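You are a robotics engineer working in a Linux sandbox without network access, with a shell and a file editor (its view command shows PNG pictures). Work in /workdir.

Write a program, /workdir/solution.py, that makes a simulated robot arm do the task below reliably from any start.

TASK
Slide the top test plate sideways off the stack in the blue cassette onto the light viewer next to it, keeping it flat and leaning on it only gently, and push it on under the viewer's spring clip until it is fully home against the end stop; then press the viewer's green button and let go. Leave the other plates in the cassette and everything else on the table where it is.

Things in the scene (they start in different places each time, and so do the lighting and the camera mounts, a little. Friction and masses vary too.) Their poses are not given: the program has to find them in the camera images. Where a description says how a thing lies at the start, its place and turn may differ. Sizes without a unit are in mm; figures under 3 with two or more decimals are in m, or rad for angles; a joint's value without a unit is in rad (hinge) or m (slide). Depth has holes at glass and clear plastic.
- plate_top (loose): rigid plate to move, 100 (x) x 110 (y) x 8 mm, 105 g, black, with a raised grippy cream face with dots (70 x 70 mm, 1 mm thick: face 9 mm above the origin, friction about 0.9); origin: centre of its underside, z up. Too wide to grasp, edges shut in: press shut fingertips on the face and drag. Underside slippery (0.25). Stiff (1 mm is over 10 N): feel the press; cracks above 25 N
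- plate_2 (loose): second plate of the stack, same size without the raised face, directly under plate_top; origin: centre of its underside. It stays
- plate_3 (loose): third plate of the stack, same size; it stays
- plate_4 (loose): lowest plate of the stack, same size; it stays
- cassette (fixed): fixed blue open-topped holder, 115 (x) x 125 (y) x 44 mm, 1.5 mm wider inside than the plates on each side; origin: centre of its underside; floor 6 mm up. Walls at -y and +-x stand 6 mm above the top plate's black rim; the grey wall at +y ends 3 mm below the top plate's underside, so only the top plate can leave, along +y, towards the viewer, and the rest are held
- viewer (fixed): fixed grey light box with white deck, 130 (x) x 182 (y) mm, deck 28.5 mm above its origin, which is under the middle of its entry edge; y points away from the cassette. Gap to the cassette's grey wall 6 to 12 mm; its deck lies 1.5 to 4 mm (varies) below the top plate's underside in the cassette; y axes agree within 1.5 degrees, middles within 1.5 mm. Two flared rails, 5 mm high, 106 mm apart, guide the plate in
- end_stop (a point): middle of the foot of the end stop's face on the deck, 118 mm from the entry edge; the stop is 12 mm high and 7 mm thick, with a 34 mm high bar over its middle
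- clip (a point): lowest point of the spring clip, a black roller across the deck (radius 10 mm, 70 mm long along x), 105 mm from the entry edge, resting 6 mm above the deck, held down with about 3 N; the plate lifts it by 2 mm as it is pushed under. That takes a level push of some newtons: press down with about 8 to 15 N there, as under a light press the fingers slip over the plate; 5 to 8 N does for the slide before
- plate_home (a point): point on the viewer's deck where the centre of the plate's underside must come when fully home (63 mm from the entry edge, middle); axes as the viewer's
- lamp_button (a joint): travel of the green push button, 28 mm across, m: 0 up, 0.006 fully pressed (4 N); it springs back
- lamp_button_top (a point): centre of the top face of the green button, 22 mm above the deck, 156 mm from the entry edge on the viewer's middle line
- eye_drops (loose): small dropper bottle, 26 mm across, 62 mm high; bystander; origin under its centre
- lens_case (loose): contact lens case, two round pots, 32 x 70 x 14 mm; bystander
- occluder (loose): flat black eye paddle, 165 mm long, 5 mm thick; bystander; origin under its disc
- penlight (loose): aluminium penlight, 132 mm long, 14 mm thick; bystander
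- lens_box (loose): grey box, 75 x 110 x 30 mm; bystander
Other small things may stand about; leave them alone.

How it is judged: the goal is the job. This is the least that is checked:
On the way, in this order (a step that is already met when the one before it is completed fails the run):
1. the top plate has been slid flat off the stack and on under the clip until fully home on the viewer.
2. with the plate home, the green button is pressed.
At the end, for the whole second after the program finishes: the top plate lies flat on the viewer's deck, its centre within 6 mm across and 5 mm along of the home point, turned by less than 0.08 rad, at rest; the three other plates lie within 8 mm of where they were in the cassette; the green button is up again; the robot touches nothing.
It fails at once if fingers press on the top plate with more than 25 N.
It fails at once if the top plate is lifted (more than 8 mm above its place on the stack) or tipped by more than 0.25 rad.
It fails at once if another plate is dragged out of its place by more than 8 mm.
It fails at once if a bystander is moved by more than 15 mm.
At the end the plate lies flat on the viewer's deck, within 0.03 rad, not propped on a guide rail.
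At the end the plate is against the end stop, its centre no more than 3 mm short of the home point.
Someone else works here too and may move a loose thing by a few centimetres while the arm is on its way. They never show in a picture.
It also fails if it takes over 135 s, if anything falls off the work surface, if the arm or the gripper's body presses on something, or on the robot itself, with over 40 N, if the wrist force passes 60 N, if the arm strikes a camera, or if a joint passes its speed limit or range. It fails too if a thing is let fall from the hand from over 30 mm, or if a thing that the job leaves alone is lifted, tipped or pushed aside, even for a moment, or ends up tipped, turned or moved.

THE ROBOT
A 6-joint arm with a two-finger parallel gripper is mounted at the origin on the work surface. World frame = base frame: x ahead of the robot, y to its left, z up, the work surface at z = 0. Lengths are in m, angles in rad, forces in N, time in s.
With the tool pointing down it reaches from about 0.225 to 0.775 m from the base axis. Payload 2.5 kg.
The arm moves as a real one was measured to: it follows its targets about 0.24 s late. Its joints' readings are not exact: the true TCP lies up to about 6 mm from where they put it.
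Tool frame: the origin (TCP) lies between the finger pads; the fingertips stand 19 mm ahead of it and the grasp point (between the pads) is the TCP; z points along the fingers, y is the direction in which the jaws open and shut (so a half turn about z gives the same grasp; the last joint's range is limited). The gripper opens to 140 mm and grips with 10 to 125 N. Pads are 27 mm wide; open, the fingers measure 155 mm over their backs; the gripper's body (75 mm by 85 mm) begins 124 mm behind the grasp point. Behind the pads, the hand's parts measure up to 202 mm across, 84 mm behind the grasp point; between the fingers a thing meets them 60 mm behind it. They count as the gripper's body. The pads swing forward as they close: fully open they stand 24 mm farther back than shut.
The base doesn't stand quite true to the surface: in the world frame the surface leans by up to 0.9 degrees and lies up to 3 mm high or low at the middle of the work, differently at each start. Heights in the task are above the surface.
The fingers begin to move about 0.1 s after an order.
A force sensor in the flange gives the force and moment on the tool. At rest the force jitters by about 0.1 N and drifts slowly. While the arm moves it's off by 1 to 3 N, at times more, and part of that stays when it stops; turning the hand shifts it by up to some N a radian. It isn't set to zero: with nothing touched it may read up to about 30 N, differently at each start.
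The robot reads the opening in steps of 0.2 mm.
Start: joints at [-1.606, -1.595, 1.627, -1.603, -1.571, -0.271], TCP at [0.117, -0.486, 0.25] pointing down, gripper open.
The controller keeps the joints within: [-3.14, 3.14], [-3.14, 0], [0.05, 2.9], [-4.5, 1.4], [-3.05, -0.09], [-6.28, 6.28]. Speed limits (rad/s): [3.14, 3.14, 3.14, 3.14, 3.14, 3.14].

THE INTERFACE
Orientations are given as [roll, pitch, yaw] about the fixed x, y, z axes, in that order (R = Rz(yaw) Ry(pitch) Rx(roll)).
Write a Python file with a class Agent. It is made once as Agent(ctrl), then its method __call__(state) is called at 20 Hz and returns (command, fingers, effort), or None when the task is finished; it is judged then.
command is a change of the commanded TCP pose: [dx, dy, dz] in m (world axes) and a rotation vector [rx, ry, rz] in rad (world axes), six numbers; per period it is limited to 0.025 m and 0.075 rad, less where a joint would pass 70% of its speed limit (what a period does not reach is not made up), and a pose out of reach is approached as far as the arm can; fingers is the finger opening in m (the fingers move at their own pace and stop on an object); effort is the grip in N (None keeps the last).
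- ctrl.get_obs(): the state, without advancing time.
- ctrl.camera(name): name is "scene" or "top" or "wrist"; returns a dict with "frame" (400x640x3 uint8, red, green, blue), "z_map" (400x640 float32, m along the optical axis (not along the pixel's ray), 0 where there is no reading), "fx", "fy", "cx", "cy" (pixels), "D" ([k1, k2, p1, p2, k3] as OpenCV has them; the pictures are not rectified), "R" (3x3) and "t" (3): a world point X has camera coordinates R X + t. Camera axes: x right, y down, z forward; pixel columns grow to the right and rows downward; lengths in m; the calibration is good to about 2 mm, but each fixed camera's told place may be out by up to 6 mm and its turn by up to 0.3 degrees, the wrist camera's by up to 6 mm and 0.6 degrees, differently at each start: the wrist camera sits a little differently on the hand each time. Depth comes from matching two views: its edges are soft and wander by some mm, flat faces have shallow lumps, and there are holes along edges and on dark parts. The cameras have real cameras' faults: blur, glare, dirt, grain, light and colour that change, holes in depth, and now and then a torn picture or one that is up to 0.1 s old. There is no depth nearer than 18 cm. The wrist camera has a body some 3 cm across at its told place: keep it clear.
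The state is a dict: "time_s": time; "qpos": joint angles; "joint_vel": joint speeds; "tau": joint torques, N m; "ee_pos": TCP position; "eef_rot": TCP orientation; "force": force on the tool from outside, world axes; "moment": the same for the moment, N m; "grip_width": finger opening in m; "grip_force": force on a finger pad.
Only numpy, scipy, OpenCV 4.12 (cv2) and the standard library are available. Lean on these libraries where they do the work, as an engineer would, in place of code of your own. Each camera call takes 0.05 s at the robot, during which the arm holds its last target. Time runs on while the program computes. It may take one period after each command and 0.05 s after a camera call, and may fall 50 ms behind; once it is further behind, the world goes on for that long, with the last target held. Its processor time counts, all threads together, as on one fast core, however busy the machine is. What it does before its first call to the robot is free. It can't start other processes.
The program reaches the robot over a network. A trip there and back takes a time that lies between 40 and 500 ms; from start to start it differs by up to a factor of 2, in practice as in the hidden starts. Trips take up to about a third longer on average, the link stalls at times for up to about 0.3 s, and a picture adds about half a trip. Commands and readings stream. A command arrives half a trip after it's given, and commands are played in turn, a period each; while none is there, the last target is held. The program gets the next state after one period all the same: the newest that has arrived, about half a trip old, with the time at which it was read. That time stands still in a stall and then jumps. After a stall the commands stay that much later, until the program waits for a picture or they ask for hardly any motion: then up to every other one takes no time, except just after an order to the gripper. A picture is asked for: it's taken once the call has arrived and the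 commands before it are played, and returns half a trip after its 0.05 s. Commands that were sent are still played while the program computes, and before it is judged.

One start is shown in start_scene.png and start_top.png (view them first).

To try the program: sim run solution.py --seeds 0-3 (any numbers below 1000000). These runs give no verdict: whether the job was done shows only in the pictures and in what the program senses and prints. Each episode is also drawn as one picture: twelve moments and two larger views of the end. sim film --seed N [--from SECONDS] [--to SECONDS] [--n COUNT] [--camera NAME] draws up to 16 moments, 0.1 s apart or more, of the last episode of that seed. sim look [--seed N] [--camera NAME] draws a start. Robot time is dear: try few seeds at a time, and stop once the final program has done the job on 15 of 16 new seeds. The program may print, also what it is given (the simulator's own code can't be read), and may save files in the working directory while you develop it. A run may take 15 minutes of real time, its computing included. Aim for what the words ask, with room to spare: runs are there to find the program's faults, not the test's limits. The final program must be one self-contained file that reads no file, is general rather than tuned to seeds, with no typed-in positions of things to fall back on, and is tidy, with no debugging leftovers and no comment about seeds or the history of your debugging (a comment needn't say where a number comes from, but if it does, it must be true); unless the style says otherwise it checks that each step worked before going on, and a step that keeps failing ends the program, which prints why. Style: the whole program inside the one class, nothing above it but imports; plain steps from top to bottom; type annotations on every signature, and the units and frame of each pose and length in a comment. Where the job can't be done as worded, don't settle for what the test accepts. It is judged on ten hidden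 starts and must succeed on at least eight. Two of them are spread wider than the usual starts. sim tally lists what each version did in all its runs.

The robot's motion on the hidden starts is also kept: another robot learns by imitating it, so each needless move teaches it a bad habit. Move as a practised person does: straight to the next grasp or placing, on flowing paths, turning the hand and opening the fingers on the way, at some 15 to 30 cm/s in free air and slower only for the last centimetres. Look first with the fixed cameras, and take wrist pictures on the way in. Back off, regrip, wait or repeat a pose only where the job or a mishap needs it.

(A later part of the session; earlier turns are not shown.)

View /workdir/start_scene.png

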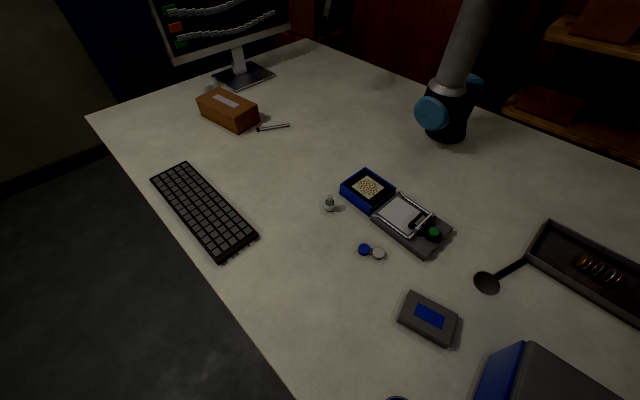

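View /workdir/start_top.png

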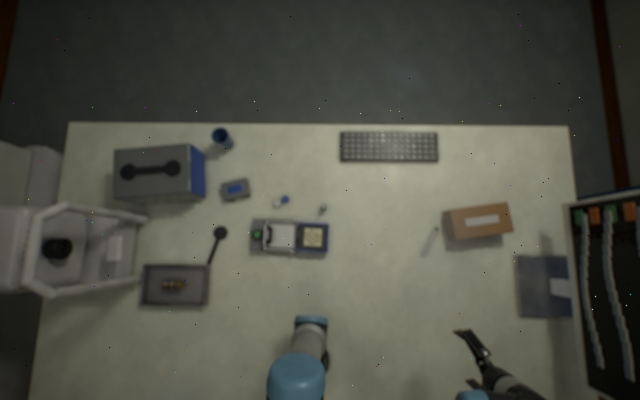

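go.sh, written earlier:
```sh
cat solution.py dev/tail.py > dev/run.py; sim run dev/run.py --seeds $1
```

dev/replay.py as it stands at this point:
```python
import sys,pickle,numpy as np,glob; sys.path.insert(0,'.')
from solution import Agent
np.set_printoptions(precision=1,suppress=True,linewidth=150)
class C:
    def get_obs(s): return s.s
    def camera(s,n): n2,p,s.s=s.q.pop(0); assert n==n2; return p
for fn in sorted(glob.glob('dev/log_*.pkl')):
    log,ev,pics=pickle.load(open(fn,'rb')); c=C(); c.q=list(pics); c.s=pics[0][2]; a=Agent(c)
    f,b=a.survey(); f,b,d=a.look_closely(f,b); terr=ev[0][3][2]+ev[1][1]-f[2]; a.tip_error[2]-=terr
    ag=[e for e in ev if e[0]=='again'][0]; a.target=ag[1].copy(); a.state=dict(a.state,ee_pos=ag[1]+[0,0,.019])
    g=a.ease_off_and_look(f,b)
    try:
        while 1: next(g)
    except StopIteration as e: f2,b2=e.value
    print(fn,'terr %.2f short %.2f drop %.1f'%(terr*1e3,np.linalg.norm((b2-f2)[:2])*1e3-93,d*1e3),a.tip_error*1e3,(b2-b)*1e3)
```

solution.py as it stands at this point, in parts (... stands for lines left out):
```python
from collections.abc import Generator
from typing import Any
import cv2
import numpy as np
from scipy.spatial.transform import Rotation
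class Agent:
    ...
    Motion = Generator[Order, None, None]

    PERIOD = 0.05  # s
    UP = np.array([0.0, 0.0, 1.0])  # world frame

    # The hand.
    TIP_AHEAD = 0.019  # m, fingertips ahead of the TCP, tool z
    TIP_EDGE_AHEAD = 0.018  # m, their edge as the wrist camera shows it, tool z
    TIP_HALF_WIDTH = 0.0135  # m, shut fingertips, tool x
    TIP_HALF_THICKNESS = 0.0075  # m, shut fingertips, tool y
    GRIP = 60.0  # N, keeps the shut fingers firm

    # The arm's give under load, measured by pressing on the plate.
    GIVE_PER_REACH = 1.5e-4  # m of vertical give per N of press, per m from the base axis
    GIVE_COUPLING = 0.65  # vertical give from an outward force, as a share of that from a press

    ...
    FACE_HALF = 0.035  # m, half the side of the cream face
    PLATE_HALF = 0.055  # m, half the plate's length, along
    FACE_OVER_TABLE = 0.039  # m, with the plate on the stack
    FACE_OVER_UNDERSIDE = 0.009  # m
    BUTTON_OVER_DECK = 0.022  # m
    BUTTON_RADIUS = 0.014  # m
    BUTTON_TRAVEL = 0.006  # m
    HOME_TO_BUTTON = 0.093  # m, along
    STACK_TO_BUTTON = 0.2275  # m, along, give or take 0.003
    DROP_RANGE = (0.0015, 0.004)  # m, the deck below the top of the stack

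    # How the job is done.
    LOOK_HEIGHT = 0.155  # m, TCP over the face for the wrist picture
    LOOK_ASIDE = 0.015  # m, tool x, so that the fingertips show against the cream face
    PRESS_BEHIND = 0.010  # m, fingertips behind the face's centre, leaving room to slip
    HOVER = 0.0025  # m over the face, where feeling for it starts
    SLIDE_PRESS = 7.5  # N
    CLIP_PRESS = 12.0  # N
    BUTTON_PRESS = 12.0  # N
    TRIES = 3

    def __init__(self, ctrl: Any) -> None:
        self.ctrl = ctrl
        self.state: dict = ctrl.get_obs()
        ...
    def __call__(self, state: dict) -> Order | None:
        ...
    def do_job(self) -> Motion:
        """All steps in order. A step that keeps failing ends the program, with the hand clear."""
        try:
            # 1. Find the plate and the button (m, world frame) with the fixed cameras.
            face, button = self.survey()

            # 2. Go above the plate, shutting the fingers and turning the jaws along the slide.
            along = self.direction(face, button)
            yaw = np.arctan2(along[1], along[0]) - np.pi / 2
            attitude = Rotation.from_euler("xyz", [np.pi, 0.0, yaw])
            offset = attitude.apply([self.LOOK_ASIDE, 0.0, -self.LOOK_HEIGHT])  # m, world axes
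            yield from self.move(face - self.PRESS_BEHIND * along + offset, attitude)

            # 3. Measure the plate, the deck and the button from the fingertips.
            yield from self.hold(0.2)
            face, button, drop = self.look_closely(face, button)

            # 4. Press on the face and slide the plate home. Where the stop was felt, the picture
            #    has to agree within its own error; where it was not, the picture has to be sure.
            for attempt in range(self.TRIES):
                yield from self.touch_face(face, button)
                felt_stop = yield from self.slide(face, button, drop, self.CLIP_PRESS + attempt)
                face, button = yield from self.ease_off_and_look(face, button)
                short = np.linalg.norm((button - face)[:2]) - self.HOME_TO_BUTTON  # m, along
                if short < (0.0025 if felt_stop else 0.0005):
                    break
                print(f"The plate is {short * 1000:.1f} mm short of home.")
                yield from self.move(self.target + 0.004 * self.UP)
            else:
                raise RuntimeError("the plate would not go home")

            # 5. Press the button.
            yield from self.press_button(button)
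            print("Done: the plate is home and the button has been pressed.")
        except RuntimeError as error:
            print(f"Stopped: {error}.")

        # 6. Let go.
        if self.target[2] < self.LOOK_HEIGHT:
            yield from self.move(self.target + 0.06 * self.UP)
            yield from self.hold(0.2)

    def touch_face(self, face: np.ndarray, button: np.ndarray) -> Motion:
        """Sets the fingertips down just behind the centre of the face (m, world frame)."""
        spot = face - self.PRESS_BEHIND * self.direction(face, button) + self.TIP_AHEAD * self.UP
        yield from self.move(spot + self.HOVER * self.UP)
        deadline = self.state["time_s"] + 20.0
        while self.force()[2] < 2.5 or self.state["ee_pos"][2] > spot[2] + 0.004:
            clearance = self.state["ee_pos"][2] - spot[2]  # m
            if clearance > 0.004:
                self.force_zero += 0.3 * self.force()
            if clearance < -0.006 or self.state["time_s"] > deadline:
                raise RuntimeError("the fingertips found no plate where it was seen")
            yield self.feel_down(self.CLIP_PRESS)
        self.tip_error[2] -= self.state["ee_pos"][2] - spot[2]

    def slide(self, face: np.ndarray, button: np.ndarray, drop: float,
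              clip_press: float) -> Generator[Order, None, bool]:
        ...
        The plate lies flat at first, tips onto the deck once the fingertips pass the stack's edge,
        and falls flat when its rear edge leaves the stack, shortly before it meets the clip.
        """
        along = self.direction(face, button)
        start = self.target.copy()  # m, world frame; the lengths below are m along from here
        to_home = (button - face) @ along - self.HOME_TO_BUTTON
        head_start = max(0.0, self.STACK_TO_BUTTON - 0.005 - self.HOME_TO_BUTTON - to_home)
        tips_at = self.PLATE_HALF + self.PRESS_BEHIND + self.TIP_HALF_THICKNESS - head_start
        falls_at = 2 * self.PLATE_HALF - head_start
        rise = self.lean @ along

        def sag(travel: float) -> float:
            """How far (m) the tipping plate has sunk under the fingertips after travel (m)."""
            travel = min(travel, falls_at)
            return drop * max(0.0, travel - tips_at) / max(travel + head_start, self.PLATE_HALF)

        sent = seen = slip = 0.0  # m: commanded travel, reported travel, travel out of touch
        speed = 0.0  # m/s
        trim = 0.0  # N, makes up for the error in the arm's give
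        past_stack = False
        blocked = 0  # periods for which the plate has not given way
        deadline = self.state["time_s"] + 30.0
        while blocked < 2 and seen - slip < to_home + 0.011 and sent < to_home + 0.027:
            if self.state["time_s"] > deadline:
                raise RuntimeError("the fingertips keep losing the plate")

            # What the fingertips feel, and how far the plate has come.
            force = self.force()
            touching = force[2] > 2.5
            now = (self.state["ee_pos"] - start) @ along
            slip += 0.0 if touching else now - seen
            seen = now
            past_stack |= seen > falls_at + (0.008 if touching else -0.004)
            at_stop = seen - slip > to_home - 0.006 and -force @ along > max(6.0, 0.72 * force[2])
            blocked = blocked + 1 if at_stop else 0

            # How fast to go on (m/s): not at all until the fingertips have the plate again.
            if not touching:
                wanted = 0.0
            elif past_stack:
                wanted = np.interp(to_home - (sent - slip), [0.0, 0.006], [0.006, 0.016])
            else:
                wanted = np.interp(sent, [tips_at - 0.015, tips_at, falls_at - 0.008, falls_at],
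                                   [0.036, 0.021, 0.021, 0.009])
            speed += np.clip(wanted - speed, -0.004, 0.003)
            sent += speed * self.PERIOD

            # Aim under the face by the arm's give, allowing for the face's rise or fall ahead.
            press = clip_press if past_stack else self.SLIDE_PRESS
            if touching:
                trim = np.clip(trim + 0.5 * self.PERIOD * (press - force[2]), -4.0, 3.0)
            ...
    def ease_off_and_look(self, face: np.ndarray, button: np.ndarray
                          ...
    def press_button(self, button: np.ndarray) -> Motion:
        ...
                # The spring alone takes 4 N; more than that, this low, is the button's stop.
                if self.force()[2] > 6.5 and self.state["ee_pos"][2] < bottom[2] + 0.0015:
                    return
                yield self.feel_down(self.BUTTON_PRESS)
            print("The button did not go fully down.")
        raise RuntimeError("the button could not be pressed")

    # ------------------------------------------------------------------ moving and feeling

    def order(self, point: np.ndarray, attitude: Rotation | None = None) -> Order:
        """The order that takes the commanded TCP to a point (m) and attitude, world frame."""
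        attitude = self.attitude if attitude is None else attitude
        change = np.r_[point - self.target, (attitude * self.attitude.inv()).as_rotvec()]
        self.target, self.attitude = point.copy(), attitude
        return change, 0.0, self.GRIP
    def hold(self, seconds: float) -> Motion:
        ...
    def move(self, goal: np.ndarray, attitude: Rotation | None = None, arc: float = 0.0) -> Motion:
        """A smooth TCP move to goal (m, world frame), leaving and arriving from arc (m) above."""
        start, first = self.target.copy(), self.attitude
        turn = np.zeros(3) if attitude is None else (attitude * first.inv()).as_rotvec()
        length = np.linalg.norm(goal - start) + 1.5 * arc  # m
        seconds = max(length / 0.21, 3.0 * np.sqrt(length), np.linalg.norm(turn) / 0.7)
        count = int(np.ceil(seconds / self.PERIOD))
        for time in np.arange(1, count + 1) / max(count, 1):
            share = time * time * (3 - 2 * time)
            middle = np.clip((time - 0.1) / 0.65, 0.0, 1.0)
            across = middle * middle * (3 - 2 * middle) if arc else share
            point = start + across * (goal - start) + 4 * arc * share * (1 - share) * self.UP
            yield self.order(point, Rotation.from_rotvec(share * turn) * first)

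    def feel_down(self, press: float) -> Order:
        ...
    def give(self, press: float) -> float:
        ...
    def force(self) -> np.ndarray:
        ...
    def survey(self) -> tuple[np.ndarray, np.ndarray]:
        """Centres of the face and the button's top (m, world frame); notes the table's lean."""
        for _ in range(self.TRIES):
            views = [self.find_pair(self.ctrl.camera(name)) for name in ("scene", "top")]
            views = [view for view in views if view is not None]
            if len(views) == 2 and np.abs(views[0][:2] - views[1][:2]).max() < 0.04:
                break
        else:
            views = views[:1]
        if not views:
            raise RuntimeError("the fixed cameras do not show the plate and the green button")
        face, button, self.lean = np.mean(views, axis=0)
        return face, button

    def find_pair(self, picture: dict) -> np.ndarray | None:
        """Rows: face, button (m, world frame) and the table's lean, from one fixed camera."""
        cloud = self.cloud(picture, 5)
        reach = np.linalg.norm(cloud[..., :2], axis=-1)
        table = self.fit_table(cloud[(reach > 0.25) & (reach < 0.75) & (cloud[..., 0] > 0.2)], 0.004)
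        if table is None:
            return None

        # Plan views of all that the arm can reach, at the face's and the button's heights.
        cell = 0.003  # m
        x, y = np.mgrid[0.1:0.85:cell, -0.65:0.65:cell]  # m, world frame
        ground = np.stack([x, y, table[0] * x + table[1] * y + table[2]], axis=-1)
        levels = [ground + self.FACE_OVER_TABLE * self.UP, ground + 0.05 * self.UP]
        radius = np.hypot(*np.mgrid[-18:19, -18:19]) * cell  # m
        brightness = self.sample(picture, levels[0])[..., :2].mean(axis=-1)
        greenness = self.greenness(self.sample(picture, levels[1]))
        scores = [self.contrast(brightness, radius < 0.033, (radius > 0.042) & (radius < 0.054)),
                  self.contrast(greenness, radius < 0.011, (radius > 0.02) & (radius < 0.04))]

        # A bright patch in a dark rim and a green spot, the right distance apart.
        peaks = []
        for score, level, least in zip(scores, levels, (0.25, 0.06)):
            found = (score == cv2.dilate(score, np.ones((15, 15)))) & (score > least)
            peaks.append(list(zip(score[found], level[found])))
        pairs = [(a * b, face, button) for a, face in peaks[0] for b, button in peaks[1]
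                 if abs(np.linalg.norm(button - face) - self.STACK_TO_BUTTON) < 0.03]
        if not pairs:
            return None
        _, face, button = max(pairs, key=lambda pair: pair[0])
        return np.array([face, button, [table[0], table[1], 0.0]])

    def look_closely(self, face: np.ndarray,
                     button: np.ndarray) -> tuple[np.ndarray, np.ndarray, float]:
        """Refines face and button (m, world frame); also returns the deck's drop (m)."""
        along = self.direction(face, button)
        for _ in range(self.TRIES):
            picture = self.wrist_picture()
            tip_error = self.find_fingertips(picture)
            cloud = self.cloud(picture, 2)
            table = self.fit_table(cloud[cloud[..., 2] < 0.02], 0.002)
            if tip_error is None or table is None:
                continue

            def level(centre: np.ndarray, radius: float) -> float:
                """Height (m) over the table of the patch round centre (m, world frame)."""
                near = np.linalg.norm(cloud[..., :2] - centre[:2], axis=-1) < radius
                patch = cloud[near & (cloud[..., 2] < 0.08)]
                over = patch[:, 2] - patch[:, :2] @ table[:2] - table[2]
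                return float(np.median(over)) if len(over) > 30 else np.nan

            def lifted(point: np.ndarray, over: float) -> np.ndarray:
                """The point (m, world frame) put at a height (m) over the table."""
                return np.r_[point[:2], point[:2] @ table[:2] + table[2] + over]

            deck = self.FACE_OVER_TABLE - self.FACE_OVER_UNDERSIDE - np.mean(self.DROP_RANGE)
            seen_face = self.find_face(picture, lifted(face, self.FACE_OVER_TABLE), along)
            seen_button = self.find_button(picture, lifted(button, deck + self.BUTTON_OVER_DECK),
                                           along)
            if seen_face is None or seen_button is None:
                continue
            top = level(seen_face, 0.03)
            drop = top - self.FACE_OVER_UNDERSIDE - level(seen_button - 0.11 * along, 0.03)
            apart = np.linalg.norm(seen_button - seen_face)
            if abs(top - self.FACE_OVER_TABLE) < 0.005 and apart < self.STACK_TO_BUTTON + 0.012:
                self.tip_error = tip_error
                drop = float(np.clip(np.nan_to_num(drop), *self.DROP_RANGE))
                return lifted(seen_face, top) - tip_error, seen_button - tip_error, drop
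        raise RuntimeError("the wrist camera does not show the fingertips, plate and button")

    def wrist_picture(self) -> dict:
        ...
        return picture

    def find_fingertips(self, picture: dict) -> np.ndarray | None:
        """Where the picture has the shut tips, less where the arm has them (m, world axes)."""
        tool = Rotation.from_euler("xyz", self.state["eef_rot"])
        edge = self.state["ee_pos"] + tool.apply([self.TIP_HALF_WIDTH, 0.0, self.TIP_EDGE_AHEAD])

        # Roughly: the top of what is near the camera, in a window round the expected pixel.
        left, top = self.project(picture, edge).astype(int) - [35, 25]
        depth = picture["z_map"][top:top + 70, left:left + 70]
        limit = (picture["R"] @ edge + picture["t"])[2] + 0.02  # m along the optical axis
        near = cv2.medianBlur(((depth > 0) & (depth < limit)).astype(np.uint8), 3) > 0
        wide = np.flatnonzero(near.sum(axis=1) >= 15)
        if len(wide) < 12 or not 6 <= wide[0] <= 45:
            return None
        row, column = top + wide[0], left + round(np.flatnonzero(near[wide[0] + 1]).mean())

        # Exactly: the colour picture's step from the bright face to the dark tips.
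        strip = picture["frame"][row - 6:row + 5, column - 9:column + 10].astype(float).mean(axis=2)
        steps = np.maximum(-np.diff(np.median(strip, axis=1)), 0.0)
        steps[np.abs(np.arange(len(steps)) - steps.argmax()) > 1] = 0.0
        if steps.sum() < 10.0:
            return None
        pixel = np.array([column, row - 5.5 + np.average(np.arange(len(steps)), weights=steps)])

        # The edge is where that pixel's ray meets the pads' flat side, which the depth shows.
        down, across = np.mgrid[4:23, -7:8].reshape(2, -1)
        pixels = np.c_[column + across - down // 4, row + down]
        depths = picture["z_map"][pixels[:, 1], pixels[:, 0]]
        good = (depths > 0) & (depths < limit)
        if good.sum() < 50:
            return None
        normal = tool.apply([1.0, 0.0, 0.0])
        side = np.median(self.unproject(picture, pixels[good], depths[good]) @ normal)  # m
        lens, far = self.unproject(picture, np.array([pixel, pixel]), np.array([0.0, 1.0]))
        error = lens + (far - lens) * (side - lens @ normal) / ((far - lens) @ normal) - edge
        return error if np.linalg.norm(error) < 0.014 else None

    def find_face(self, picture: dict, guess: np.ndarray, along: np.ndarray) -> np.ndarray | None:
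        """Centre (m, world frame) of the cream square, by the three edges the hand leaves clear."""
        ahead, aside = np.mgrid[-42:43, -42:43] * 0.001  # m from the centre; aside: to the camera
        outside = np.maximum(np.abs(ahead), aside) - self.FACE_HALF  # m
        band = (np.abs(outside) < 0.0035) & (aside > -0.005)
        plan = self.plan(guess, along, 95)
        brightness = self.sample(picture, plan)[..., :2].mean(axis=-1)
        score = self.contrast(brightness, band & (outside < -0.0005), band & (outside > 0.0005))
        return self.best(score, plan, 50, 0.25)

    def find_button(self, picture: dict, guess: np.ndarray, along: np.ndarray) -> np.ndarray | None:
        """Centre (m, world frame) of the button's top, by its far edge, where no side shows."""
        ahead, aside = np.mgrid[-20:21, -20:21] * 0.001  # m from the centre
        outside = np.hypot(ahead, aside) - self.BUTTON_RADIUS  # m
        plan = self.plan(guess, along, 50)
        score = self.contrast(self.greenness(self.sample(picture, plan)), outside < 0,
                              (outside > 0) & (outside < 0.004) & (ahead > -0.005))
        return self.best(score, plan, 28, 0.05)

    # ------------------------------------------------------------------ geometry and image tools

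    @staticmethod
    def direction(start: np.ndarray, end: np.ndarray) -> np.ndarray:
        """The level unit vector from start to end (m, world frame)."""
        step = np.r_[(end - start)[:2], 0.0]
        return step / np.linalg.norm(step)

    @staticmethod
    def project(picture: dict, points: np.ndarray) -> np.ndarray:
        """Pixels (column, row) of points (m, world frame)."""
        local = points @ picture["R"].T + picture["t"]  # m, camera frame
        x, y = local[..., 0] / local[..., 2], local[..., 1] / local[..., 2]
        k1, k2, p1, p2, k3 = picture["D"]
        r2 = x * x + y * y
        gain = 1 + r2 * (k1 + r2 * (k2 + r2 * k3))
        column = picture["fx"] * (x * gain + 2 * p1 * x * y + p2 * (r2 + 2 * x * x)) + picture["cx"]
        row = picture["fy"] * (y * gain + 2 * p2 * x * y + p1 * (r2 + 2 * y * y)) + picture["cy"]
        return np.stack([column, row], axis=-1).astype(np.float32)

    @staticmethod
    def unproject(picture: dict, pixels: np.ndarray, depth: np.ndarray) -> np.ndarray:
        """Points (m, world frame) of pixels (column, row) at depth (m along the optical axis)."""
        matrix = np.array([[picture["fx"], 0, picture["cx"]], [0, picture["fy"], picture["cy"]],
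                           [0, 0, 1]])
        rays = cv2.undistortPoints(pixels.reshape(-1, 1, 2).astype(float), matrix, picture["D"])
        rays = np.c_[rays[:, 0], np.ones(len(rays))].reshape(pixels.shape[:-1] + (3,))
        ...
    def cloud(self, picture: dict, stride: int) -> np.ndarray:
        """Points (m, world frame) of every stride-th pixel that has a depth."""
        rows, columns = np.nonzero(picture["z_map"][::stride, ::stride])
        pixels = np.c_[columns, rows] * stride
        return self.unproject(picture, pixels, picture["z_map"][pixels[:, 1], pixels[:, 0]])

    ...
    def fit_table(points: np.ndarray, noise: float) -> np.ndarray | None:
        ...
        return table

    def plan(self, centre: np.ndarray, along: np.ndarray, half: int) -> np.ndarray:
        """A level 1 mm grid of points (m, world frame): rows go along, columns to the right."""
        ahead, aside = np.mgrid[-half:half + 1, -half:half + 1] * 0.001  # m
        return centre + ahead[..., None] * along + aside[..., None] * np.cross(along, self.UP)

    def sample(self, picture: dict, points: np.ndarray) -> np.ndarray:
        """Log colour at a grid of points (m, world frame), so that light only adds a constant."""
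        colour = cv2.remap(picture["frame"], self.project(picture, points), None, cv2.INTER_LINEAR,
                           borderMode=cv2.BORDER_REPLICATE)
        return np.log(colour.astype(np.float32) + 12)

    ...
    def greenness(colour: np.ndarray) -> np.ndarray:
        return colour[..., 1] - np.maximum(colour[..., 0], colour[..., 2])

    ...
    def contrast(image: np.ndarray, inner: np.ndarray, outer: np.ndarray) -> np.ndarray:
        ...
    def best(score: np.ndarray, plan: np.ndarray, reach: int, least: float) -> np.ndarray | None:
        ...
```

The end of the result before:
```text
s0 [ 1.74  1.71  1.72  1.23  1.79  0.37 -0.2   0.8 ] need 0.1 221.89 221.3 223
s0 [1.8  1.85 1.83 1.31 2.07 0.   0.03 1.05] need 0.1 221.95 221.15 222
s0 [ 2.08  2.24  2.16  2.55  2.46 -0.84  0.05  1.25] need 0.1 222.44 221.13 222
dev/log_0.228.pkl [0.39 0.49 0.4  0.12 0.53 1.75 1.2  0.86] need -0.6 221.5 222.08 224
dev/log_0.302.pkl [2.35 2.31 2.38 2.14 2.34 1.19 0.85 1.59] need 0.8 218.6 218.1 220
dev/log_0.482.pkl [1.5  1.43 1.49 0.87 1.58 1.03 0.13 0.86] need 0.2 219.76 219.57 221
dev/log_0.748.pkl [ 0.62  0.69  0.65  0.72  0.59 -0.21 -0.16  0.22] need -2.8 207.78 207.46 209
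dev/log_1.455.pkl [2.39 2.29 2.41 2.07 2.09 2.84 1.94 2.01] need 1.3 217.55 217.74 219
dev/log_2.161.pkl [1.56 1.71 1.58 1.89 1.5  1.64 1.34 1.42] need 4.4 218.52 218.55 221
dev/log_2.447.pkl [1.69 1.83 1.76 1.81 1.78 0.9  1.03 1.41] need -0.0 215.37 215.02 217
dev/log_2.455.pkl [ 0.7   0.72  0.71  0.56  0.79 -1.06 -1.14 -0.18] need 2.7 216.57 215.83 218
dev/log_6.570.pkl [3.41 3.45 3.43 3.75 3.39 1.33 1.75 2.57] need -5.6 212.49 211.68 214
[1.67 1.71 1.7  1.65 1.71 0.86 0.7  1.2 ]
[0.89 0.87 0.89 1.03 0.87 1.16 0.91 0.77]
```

```bash
cd /workdir; cat > dev/ed2.py <<'E'
s=open('solution.py').read()
def rep(a,b):
    global s
    assert s.count(a)==1,(s.count(a),a); s=s.replace(a,b)
def between(a,b,new):
    global s
    i=s.index(a); j=s.index(b,i); s=s[:i]+new+s[j:]
between('    TIP_EDGE_AHEAD','    TIP_HALF_THICKNESS','''    TIP_EDGE = np.array([-0.0212, 0.0097, 0.2304])  # m, told wrist camera frame: tips' near edge
''')
rep('HOVER = 0.0025','HOVER = 0.0022')
rep('CLIP_PRESS = 12.0','CLIP_PRESS = 11.0')
rep('clearance < -0.006','clearance < -0.008')
rep('        past_stack = False\n','        past_stack = falls_at < 0.003\n')
rep('''            if touching:
                trim = np.clip(trim + 0.5 * self.PERIOD * (press - force[2]), -4.0, 3.0)''','''            if touching and speed > 0.005:
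                trim = np.clip(trim + 0.4 * self.PERIOD * (press - force[2]), -4.0, 1.5)''')
rep('+ 1.5 * arc','+ 3 * arc')
rep('(time - 0.1) / 0.65','(time - 0.08) / 0.57')
between('            print("Done:','    def touch_face','''
            # 6. Let go.
            yield from self.lift_clear()
            if abs(self.force()[2]) > 6.0:
                raise RuntimeError("the hand still feels a load after letting go")
            print("Done: the plate is home, and the button has been pressed and let go.")
        except RuntimeError as error:
            print(f"Stopped: {error}.")
            yield from self.lift_clear()

''')
rep('''    # ------------------------------------------------------------------ moving and feeling
''','''    def lift_clear(self) -> Motion:
        """Lifts the hand straight up, unless it is clear of the work already."""
        if self.target[2] < self.CLEAR_HEIGHT:
            yield from self.move(np.r_[self.target[:2], self.CLEAR_HEIGHT])
            yield from self.hold(0.2)

    # ------------------------------------------------------------------ moving and feeling
''')
rep('''    SLIDE_PRESS =''','''    CLEAR_HEIGHT = 0.125  # m, world z of the TCP when it has let go
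    SLIDE_PRESS =''')
between('        tool = Rotation.from_euler("xyz", self.state["eef_rot"])\n        edge','    def find_face','''        # Roughly: the top of what is near the camera, in a window round the expected pixel.
        expected = cv2.projectPoints(self.TIP_EDGE[None], np.zeros(3), np.zeros(3),
                                     self.intrinsics(picture), picture["D"])[0].ravel()
        left, top = expected.astype(int) - [35, 28]
        depth = picture["z_map"][top:top + 70, left:left + 70]
        limit = self.TIP_EDGE[2] + 0.02  # m along the optical axis
        near = cv2.medianBlur(((depth > 0) & (depth < limit)).astype(np.uint8), 3) > 0
        wide = np.flatnonzero(near.sum(axis=1) >= 15)
        if len(wide) < 12 or not 6 <= wide[0] <= 52:
            return None
        row, column = top + wide[0], left + round(np.flatnonzero(near[wide[0] + 1]).mean())

        # The row of the tips' edge by the step in depth; holes lie on the step and count half.
        strip = picture["z_map"][row - 4:row + 3, column - 8:column + 9]
        behind = np.interp(strip, [self.TIP_EDGE[2], np.percentile(strip[0], 75)], [0.0, 1.0])
        edge_row = row - 4.5 + np.where(strip > 0, behind, 0.5).sum(axis=0).mean()

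        # The same by the step from the bright face to the dark tips; if they agree, their mean.
        strip = picture["frame"][row - 5:row + 5, column - 9:column + 10].mean(axis=2)
        steps = np.maximum(-np.diff(np.log(strip + 12), axis=0), 1e-6)
        rows = row - 4.5 + np.arange(len(steps))[:, None]
        steps *= np.abs(rows - rows[steps.argmax(axis=0), 0]) <= 1
        colour_row = np.median((steps * rows).sum(axis=0) / steps.sum(axis=0))
        if abs(colour_row - edge_row) < 1.5:
            edge_row = (edge_row + colour_row) / 2

        # The edge is where that pixel's ray meets the pads' flat side, which the depth shows.
        down, across = np.mgrid[3:18, -8:9].reshape(2, -1)
        pixels = np.c_[column + across - down // 4, row + down]
        depths = picture["z_map"][pixels[:, 1], pixels[:, 0]]
        good = (depths > 0) & (depths < limit)
        if good.sum() < 50:
            return None
        normal = self.attitude.apply([1.0, 0.0, 0.0])
        side = np.median(self.unproject(picture, pixels[good], depths[good]) @ normal)  # m
        lens, far = self.unproject(picture, np.array([[column, edge_row]] * 2), np.array([0.0, 1.0]))
        edge = lens + (far - lens) * (side - lens @ normal) / ((far - lens) @ normal)  # m, world
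        error = edge - (self.TIP_EDGE - picture["t"]) @ picture["R"]
        return error if np.linalg.norm(error) < 0.016 else None

''')
between('    @staticmethod\n    def project','    def cloud','''    @staticmethod
    def intrinsics(picture: dict) -> np.ndarray:
        """The camera matrix, in pixels."""
        return np.array([[picture["fx"], 0.0, picture["cx"]],
                         [0.0, picture["fy"], picture["cy"]],
                         [0.0, 0.0, 1.0]])

    def unproject(self, picture: dict, pixels: np.ndarray, depths: np.ndarray) -> np.ndarray:
        """Points (m, world frame) of pixels (column, row) at depths (m along the optical axis)."""
        rays = cv2.undistortPoints(pixels[:, None].astype(float), self.intrinsics(picture),
                                   picture["D"])[:, 0]
        return (np.c_[rays, np.ones(len(rays))] * depths[:, None] - picture["t"]) @ picture["R"]

''')
between('    def sample','        return np.log(colour','''    def sample(self, picture: dict, grid: np.ndarray) -> np.ndarray:
        """Log colour on a flat grid of points (m, world frame); light then only adds a constant."""
        corner = grid[0, 0]
        to_camera = picture["R"] @ np.c_[grid[0, 1] - corner, grid[1, 0] - corner, corner]
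        to_camera[:, 2] += picture["t"]
        maps = cv2.initUndistortRectifyMap(self.intrinsics(picture), picture["D"],
                                           np.linalg.inv(to_camera), np.eye(3), grid.shape[1::-1],
                                           cv2.CV_32FC1)
        colour = cv2.remap(picture["frame"], *maps, cv2.INTER_LINEAR,
                           borderMode=cv2.BORDER_REPLICATE)
''')
rep('''        rows, columns = np.nonzero(picture["z_map"][::stride, ::stride])
''','''        rows, columns = np.nonzero(picture["z_map"][::stride, ::stride])
        if len(rows) == 0:
            return np.empty((0, 3))
''')
open('solution.py','w').write(s)
E
python3 dev/ed2.py; cat > dev/replay.py <<'E'
import sys,pickle,numpy as np,glob,time; sys.path.insert(0,'.')
from solution import Agent
from scipy.spatial.transform import Rotation
np.set_printoptions(precision=2,suppress=True,linewidth=190)
class C:
    def get_obs(s): return s.s
    def camera(s,n): n2,p,s.s=s.q.pop(0); assert n==n2; return p
class A(Agent):
    @staticmethod
    def best(score,plan,reach,least):
        e=len(score)//2-reach; V.append(score[e:-e,e:-e].max()); return Agent.best(score,plan,reach,least)
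T=[]
for fn in sorted(glob.glob('dev/log_*.pkl')):
    V=[]
    log,ev,pics=pickle.load(open(fn,'rb')); c=C(); c.q=list(pics); c.s=pics[0][2]; a=A(c); t=time.process_time()
    f,b=a.survey(); t=time.process_time()-t; a.attitude=Rotation.from_euler('xyz',c.q[0][2]['eef_rot']); f,b,d=a.look_closely(f,b); terr=ev[0][3][2]+(ev[1][1] if len(ev)>1 else -.0062)-f[2]; a.tip_error[2]-=terr; T.append(terr)
    if len(ev)<3: print(fn,terr); continue
    ag=[e for e in ev if e[0]=='again'][0]; a.target=ag[1].copy(); a.state=dict(a.state,ee_pos=ag[1]+[0,0,.019])
    g=a.ease_off_and_look(f,b)
    try:
        while 1: next(g)
    except StopIteration as e: f2,b2=e.value
    print(fn,'t %.2f terr %.2f short %.2f drop %.1f'%(t,terr*1e3,np.linalg.norm((b2-f2)[:2])*1e3-93,d*1e3),a.tip_error*1e3,(b2-b)*1e3,np.array(V))
print(np.mean(T)*1e3,np.std(T)*1e3)
E
python3 dev/replay.py
```

```text
dev/log_0.228.pkl t 0.19 terr 0.10 short -0.49 drop 1.6 [-4.11 -2.03 -0.59] [2.65 1.04 3.66] [0.88 0.23 0.73 0.31]
dev/log_0.302.pkl t 0.15 terr 0.61 short 0.37 drop 2.7 [-1.6   0.63  0.78] [1.46 2.47 2.95] [0.84 0.33 0.85 0.38]
dev/log_0.482.pkl t 0.15 terr -0.11 short 0.76 drop 1.7 [-3.64  2.63  0.2 ] [2.68 1.56 2.27] [0.71 0.19 0.62 0.13]
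dev/log_0.748.pkl t 0.16 terr -0.82 short 0.14 drop 2.9 [ 3.7  -3.48 -2.78] [0.97 0.   0.25] [0.86 0.13 0.77 0.14]
dev/log_1.455.pkl t 0.15 terr 1.15 short 0.02 drop 2.8 [-0.8  -0.46  1.33] [4.31 1.87 2.8 ] [0.88 0.33 0.81 0.34]
dev/log_2.161.pkl 0.0007408119572230448
dev/log_2.447.pkl t 0.15 terr 0.36 short 1.02 drop 2.2 [-0.38 -3.57 -0.03] [ 0.91 -0.78  3.09] [0.72 0.14 0.49 0.1 ]
dev/log_2.455.pkl t 0.15 terr -1.08 short 1.17 drop 3.0 [-0.06 -0.49  2.67] [ 2.07  2.19 -1.71] [0.95 0.35 0.84 0.39]
dev/log_6.570.pkl t 0.15 terr 1.49 short 1.03 drop 1.8 [ 0.66 -1.64 -5.58] [3.25 0.52 3.01] [0.86 0.33 0.96 0.34]
0.2714974985668608 0.8007621977006644
```

```bash
cd /workdir; sed -i 's/\[-0.0212, 0.0097, 0.2304\]/[-0.0212, 0.0102, 0.2302]/; s/return colour\[..., 1\] - np.maximum(colour\[..., 0\], colour\[..., 2\])/return colour[..., 1] - (colour[..., 0] + colour[..., 2]) \/ 2/' solution.py; python3 dev/replay.py; cat > dev/sv.py <<'E'
import sys,pickle,numpy as np,glob; sys.path.insert(0,'.')
src=open('solution.py').read().replace("        if not pairs:\n","        print('   ',[round(float(p[0]),3) for p in sorted(pairs,key=lambda p:-p[0])[:3]],[np.round(sorted([float(q[0]) for q in k])[::-1][:3],2) for k in peaks],end='')\n        if not pairs:\n")
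exec(src)
class C:
    def get_obs(s): return s.s
for fn in sorted(glob.glob('dev/log_*.pkl')):
    log,ev,pics=pickle.load(open(fn,'rb')); c=C(); c.s=pics[0][2]; a=Agent(c)
    r=[a.find_pair(p[1]) for p in pics[:2]]; print('  %.0f'%(abs(r[0]-r[1])[:2].max()*1e3))
E
python3 dev/sv.py
```

```text
dev/log_0.228.pkl t 0.17 terr -0.21 short -0.14 drop 1.7 [-3.67 -1.98 -0.59] [2.21 1.39 3.33] [0.85 0.23 0.73 0.31]
dev/log_0.302.pkl t 0.16 terr 0.31 short 0.50 drop 2.7 [-1.16  0.69  0.78] [1.48 2.48 2.65] [0.84 0.35 0.88 0.39]
dev/log_0.482.pkl t 0.16 terr -0.41 short 0.78 drop 1.7 [-3.21  2.75  0.2 ] [2.99 0.72 1.98] [0.71 0.18 0.63 0.14]
dev/log_0.748.pkl t 0.16 terr -1.12 short 0.00 drop 2.9 [ 4.14 -3.56 -2.78] [ 0.95  1.69 -0.07] [0.86 0.15 0.77 0.14]
dev/log_1.455.pkl t 0.16 terr 0.84 short 0.25 drop 2.8 [-0.36 -0.52  1.33] [4.25 1.11 2.5 ] [0.88 0.35 0.82 0.36]
dev/log_2.161.pkl 0.0004378532870128876
dev/log_2.447.pkl t 0.16 terr 0.06 short 0.69 drop 2.3 [ 0.06 -3.65 -0.03] [1.02 0.24 2.77] [0.72 0.14 0.48 0.1 ]
dev/log_2.455.pkl t 0.15 terr -1.38 short 1.02 drop 3.0 [ 0.39 -0.5   2.68] [ 2.29  1.61 -2.05] [0.94 0.38 0.83 0.41]
dev/log_6.570.pkl t 0.15 terr 1.18 short 1.42 drop 1.8 [ 1.08 -1.79 -5.58] [3.2  0.1  2.71] [0.86 0.35 0.94 0.34]
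-0.03219019472649789 0.8010218042412596
    [0.75, 0.215, 0.188] [array([1.28, 0.72, 0.61]), array([0.59, 0.29, 0.24])]    [0.531, 0.171, 0.164] [array([0.99, 0.63, 0.6 ]), array([0.54, 0.2 , 0.13])]  12
    [0.464, 0.45, 0.312] [array([0.65, 0.63, 0.6 ]), array([0.72, 0.12, 0.11])]    [0.537, 0.185, 0.155] [array([0.94, 0.44, 0.44]), array([0.57, 0.16, 0.12])]  18
    [0.734, 0.299, 0.277] [array([1.4 , 0.73, 0.59]), array([0.53, 0.12, 0.12])]    [0.226, 0.024, 0.019] [array([0.7 , 0.65, 0.38]), array([0.32, 0.08, 0.07])]  15
    [1.318, 0.33, 0.324] [array([1.52, 0.81, 0.8 ]), array([0.87, 0.2 , 0.2 ])]    [0.204, 0.08] [array([0.71, 0.42, 0.36]), array([0.29, 0.08, 0.07])]  9
    [1.851, 0.575, 0.107] [array([1.72, 0.92, 0.65]), array([1.08, 0.16, 0.16])]    [0.389, 0.031, 0.028] [array([0.88, 0.43, 0.41]), array([0.44, 0.11, 0.1 ])]  12
    [0.885, 0.342, 0.252] [array([1.47, 0.73, 0.59]), array([0.6 , 0.15, 0.14])]    [0.464, 0.147, 0.146] [array([0.88, 0.57, 0.46]), array([0.53, 0.18, 0.12])]  12
    [1.306, 0.441, 0.43] [array([1.52, 0.71, 0.71]), array([0.86, 0.15, 0.15])]    [0.258, 0.091, 0.017] [array([0.73, 0.44, 0.36]), array([0.35, 0.08, 0.07])]  15
    [0.94, 0.304, 0.23] [array([1.37, 0.69, 0.62]), array([0.69, 0.28, 0.26])]    [0.3, 0.107, 0.1] [array([0.76, 0.4 , 0.37]), array([0.39, 0.1 , 0.09])]  9
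    [0.605, 0.195, 0.189] [array([1.05, 0.73, 0.72]), array([0.58, 0.14, 0.13])]    [0.4, 0.028, 0.016] [array([0.83, 0.42, 0.39]), array([0.48, 0.25, 0.1 ])]  17
```

```bash
cd /workdir; cat > dev/ed3.py <<'E'
s=open('solution.py').read()
i=s.index('        brightness = self.sample(picture, levels[0])'); j=s.index('        peaks = []')
s=s[:i]+'''        colour = self.sample(picture, levels[0])
        brightness = colour[..., :2].mean(axis=-1)
        blueness = colour[..., 2] - brightness
        greenness = self.greenness(self.sample(picture, levels[1]))
        cream, rim, wall = radius < 0.033, abs(radius - 0.048) < 0.006, abs(radius - 0.064) < 0.01
        scores = [np.clip(self.contrast(brightness, cream, rim), 0.0, None)
                  * np.clip(self.contrast(blueness, wall, cream), 0.0, None),
                  self.contrast(greenness, radius < 0.011, abs(radius - 0.03) < 0.01)]

        # A cream patch in a dark rim within blue walls, and a green spot the right distance away.
'''+s[j:]
s=s.replace('np.mgrid[-18:19, -18:19]','np.mgrid[-25:26, -25:26]').replace('(0.25, 0.06)','(0.03, 0.06)')
open('solution.py','w').write(s)
E
python3 dev/ed3.py; python3 dev/sv.py; python3 dev/replay.py | tail -4
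```

```text
    [0.396, 0.099, 0.07] [array([0.67, 0.16, 0.08]), array([0.59, 0.29, 0.24])]    [0.216] [array([0.4 , 0.1 , 0.06]), array([0.54, 0.2 , 0.13])]  12
    [0.081, 0.043, 0.005] [array([0.11, 0.09, 0.07]), array([0.72, 0.12, 0.11])]    [0.166] [array([0.29, 0.1 , 0.08]), array([0.57, 0.16, 0.12])]  21
    [0.552, 0.067, 0.067] [array([1.05, 0.13, 0.12]), array([0.53, 0.12, 0.12])]    [0.067, 0.002] [array([0.21, 0.04, 0.03]), array([0.32, 0.08, 0.07])]  15
    [0.761, 0.044, 0.007] [array([0.88, 0.16, 0.11]), array([0.87, 0.2 , 0.2 ])]    [0.062] [array([0.21]), array([0.29, 0.08, 0.07])]  9
    [1.716, 0.069, 0.029] [array([1.59, 0.22, 0.11]), array([1.08, 0.16, 0.16])]    [0.15] [array([0.34, 0.07, 0.04]), array([0.44, 0.11, 0.1 ])]  9
    [0.499, 0.003, 0.003] [array([0.83, 0.08, 0.05]), array([0.6 , 0.15, 0.14])]    [0.163, 0.006, 0.003] [array([0.31, 0.08, 0.07]), array([0.53, 0.18, 0.12])]  12
    [0.827, 0.095, 0.005] [array([0.96, 0.11, 0.08]), array([0.86, 0.15, 0.15])]    [0.076] [array([0.21]), array([0.35, 0.08, 0.07])]  12
    [0.515, 0.051, 0.037] [array([0.75, 0.11, 0.07]), array([0.69, 0.28, 0.26])]    [0.088] [array([0.22]), array([0.39, 0.1 , 0.09])]  9
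    [0.306, 0.021, 0.003] [array([0.53, 0.17, 0.12]), array([0.58, 0.14, 0.13])]    [0.129] [array([0.27, 0.07, 0.05]), array([0.48, 0.25, 0.1 ])]  17
dev/log_2.447.pkl t 0.22 terr 0.06 short 0.68 drop 2.3 [ 0.06 -3.65 -0.03] [1.03 0.25 2.77] [0.7  0.14 0.48 0.1 ]
dev/log_2.455.pkl t 0.22 terr -1.38 short 1.00 drop 3.0 [ 0.39 -0.5   2.67] [ 2.29  1.62 -2.05] [0.93 0.38 0.83 0.41]
dev/log_6.570.pkl t 0.22 terr 1.18 short 1.42 drop 1.8 [ 1.08 -1.79 -5.58] [3.2  0.11 2.71] [0.89 0.35 0.94 0.34]
-0.055467198263484736 0.7894717809199111
```

```bash
cd /workdir; python3 - <<'E'
import pickle,numpy as np,cv2
log,ev,pics=pickle.load(open('dev/log_0.302.pkl','rb'))
cv2.imwrite('dev/w.png',np.hstack([cv2.resize(p[1]['frame'][...,::-1],None,fx=1.5,fy=1.5) for p in pics[:2]]))
E
```

View /workdir/dev/w.png

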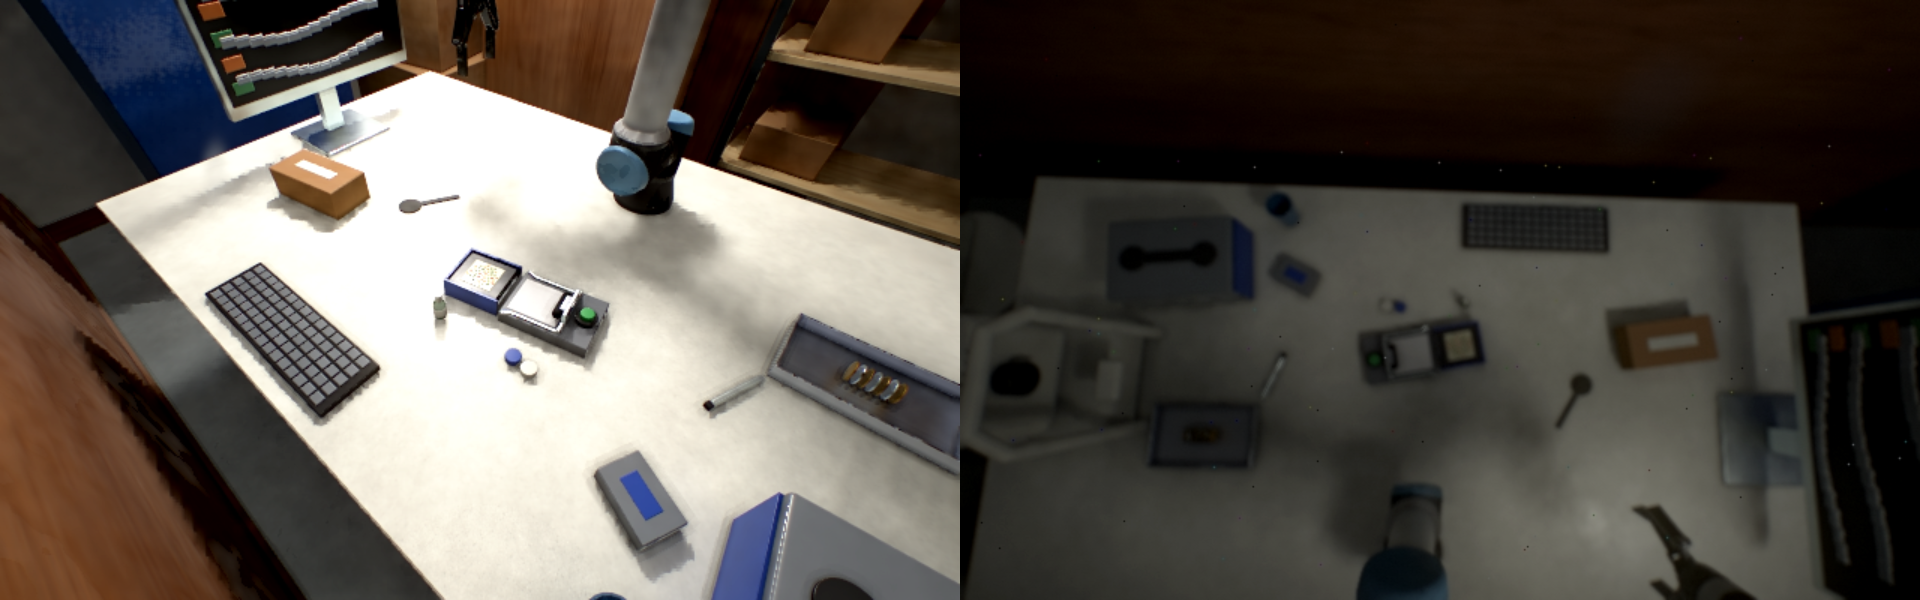

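```bash
cd /workdir; cat > dev/ed4.py <<'E'
s=open('solution.py').read()
def rep(a,b):
    global s
    assert s.count(a)==1,(s.count(a),a); s=s.replace(a,b)
def between(a,b,new):
    global s
    i=s.index(a); j=s.index(b,i); s=s[:i]+new+s[j:]
between('        """Centres of the face and the button','        cloud = self.cloud(picture, 5)','''        """Centres of the face and the button's top (m, world frame); notes the table's lean.

        Takes the best find that both fixed cameras share, or failing that the best of either.
        """
        for _ in range(self.TRIES):
            scene, top = (self.find_pairs(self.ctrl.camera(name)) for name in ("scene", "top"))
            finds = [(a * b, (one + other) / 2) for a, one in scene for b, other in top
                     if np.abs(one - other)[:2].max() < 0.035]
            if finds:
                break
        else:
            finds = scene + top
        if not finds:
            raise RuntimeError("the fixed cameras do not show the plate and the green button")
        face, button, self.lean = max(finds, key=lambda find: find[0])[1]
        return face, button

    def find_pairs(self, picture: dict) -> list[tuple[float, np.ndarray]]:
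        """One fixed camera's finds: a score, and rows of face, button (m, world frame) and lean."""
''')
rep('''        if table is None:
            return None

        # Plan''','''        if table is None:
            return []

        # Plan''')
between('        pairs = [(a * b','    def look_closely','''        return [(a * b, np.array([face, button, [table[0], table[1], 0.0]]))
                for a, face in peaks[0] for b, button in peaks[1]
                if abs(np.linalg.norm(button - face) - self.STACK_TO_BUTTON) < 0.03]

''')
rep('(0.03, 0.06)','(0.02, 0.06)')
rep('plan, 50, 0.25','plan, 50, 0.15')
rep('plan, 28, 0.05','plan, 28, 0.03')
open('solution.py','w').write(s)
E
python3 dev/ed4.py; python3 dev/replay.py | tail -3; sh dev/go.sh 10-17
```

```text
dev/log_2.455.pkl t 0.22 terr -1.38 short 1.00 drop 3.0 [ 0.39 -0.5   2.67] [ 2.29  1.62 -2.05] [0.93 0.38 0.83 0.41]
dev/log_6.570.pkl t 0.22 terr 1.18 short 1.42 drop 1.8 [ 1.08 -1.79 -5.58] [3.2  0.11 2.71] [0.89 0.35 0.94 0.34]
-0.055467198263484736 0.7894717809199111
seed 10: ran (24.86 s, 0.17 s of it while the program computed)
  peaks (forces smoothed over 0.04 s; joint_speed as a share of its limit): {'wrist_N': 14.27, 'joint_speed': 0.23}
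  printed:
    look [541.  -77.   38.5] [599.5 142.   51. ] [543.5 -79.7  43.5] [592.9 139.8  54.3] 2.0 [-1.9  4.6 -3.9] [-11.7  10.2   0. ]
    touch err 0.6
    felt True
    again [574.   47.8  42.2] [594.8 139.7  55.8] 1.2 3.8
    button err -0.1
    Done: the plate is home, and the button has been pressed and let go.
    key 2.030 go:3.1s/2.0N touch:4.0s/2.5N slide:9.0s/12.0N button:3.2s/10.9N end:1.0s/12.1N
seed 11: ran (32.97 s, 0.19 s of it while the program computed)
  peaks (forces smoothed over 0.04 s; joint_speed as a share of its limit): {'wrist_N': 22.97, 'joint_speed': 0.25}
  printed:
    look [436.   -9.5  37.3] [514.  209.5  47.3] [441.7  -8.1  37.8] [515.  208.1  44.6] 3.7 [-5.2 -0.9 -2.7] [ 0.3 -4.9  0. ]
    touch err -0.0
    felt True
    again [484.9 114.3  33.6] [517.5 211.6  46.2] 9.6 6.1
    The plate is 9.6 mm short of home.
    touch err 0.2
    felt True
    again [488.5 123.   33.7] [517.6 211.7  46.2] 0.3 -2.6
    button err 0.5
    Done: the plate is home, and the button has been pressed and let go.
    key 3.945 go:3.0s/2.6N touch:8.2s/2.1N slide:12.3s/17.8N button:2.5s/10.3N end:1.1s/9.8N
seed 12: ran (22.7 s, 0.24 s of it while the program computed)
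  peaks (forces smoothed over 0.04 s; joint_speed as a share of its limit): {'wrist_N': 19.3, 'joint_speed': 0.25}
  printed:
    look [547.   41.5  34.8] [602.5 262.   45. ] [548.8  42.2  41.5] [598.9 261.6  50.9] 2.3 [ 2.3 -0.1  4.1] [ 9.5 -6.   0. ]
    touch err 0.8
    felt True
    again [578.8 169.9  39.3] [600.  261.8  52. ] 1.3 1.1
    button err 0.3
    Done: the plate is home, and the button has been pressed and let go.
    key 2.898 go:3.5s/1.0N touch:3.2s/1.9N slide:8.5s/14.8N button:2.7s/15.4N end:1.0s/12.2N
seed 13: ran (30.56 s, 0.21 s of it while the program computed)
  peaks (forces smoothed over 0.04 s; joint_speed as a share of its limit): {'wrist_N': 13.96, 'joint_speed': 0.21}
  printed:
    look [ 511.  -218.    38.4] [479.5  10.   51.1] [ 513.6 -219.8   42.3] [473.8   3.   50.7] 2.9 [ 1.1 -4.3  2.8] [-6.6  6.5  0. ]
    touch err 0.0
    felt True
    again [492.3 -99.1  39.5] [475.1   5.4  53.2] 12.9 9.7
    The plate is 12.9 mm short of home.
    touch err 0.1
    felt True
    again [491.1 -85.9  39.5] [475.2   5.4  53.2] -0.3 -2.3
    button err -0.2
    Done: the plate is home, and the button has been pressed and let go.
    key 1.941 go:2.6s/2.1N touch:7.2s/2.0N slide:11.8s/14.2N button:3.1s/10.0N end:1.0s/12.4N
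seed 14: ran (27.7 s, 0.12 s of it while the program computed)
  peaks (forces smoothed over 0.04 s; joint_speed as a share of its limit): {'wrist_N': 15.72, 'joint_speed': 0.23}
  printed:
    look [602.5 -23.   37.5] [545.5 197.5  47.7] [606.5 -23.8  42.8] [546.  194.3  50.8] 1.9 [-1.4 -2.1  1.1] [ 5.3 -2.7  0. ]
    touch err -0.5
    felt True
    again [571.3 105.5  38.7] [547.7 195.8  51.4] 0.4 10.9
    button err -0.2
    Done: the plate is home, and the button has been pressed and let go.
    key 3.311 go:3.5s/1.1N touch:4.7s/2.2N slide:10.4s/11.9N button:3.4s/11.1N end:1.0s/10.6N
seed 15: ran (26.31 s, 0.17 s of it while the program computed)
  peaks (forces smoothed over 0.04 s; joint_speed as a share of its limit): {'wrist_N': 20.17, 'joint_speed': 0.24}
  printed:
    look [553.   38.5  37. ] [626.5 250.   51.3] [554.7  38.7  39.9] [623.9 251.5  53. ] 2.0 [2.1 5.2 3.9] [-0.2 15.6  0. ]
    touch err 0.3
    felt True
    again [597.6 163.   39.7] [626.5 251.1  54. ] -0.3 4.0
    button err 0.3
    Done: the plate is home, and the button has been pressed and let go.
    key 0.678 go:3.5s/2.3N touch:4.5s/2.3N slide:9.1s/14.9N button:3.2s/13.3N end:1.0s/11.1N
seed 16: ran (24.5 s, 0.24 s of it while the program computed)
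  peaks (forces smoothed over 0.04 s; joint_speed as a share of its limit): {'wrist_N': 14.23, 'joint_speed': 0.25}
  printed:
    look [457.  -17.   37.4] [479.5 206.5  47.1] [460.6 -18.2  45.6] [478.3 205.4  52.5] 1.5 [-2.8 -0.2  2.7] [-4.3 -5.2  0. ]
    touch err -0.9
    felt True
    again [473.1 114.5  41.9] [481.  206.6  54.4] -0.5 0.0
    button err 0.2
    Done: the plate is home, and the button has been pressed and let go.
    key 3.179 go:3.0s/1.5N touch:5.1s/2.4N slide:8.7s/12.6N button:2.8s/11.8N end:1.0s/13.7N
seed 17: ran (27.19 s, 0.19 s of it while the program computed)
  peaks (forces smoothed over 0.04 s; joint_speed as a share of its limit): {'wrist_N': 14.79, 'joint_speed': 0.21}
  printed:
    look [ 596.5 -122.    38.6] [619.  106.   52.8] [ 599.8 -124.1   43.4] [618.3 100.7  53.9] 2.8 [ 4.1 -0.5  2.9] [ 1.6 13.7  0. ]
    touch err -1.1
    felt True
    again [612.   10.2  40.9] [619.8 102.4  55. ] -0.5 5.9
    button err 0.1
    Done: the plate is home, and the button has been pressed and let go.
    key 6.221 go:3.2s/1.6N touch:5.2s/1.8N slide:10.0s/11.5N button:3.1s/10.2N end:1.0s/11.1N
seed 10 drawn, picture: /workdir/pics/film_24_10.png
seed 11 drawn, picture: /workdir/pics/film_24_11.png
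seed 12 drawn, picture: /workdir/pics/film_24_12.png
seed 13 drawn, picture: /workdir/pics/film_24_13.png
seed 14 drawn, picture: /workdir/pics/film_24_14.png
seed 15 drawn, picture: /workdir/pics/film_24_15.png
seed 16 drawn, picture: /workdir/pics/film_24_16.png
seed 17 drawn, picture: /workdir/pics/film_24_17.png
8 run
```

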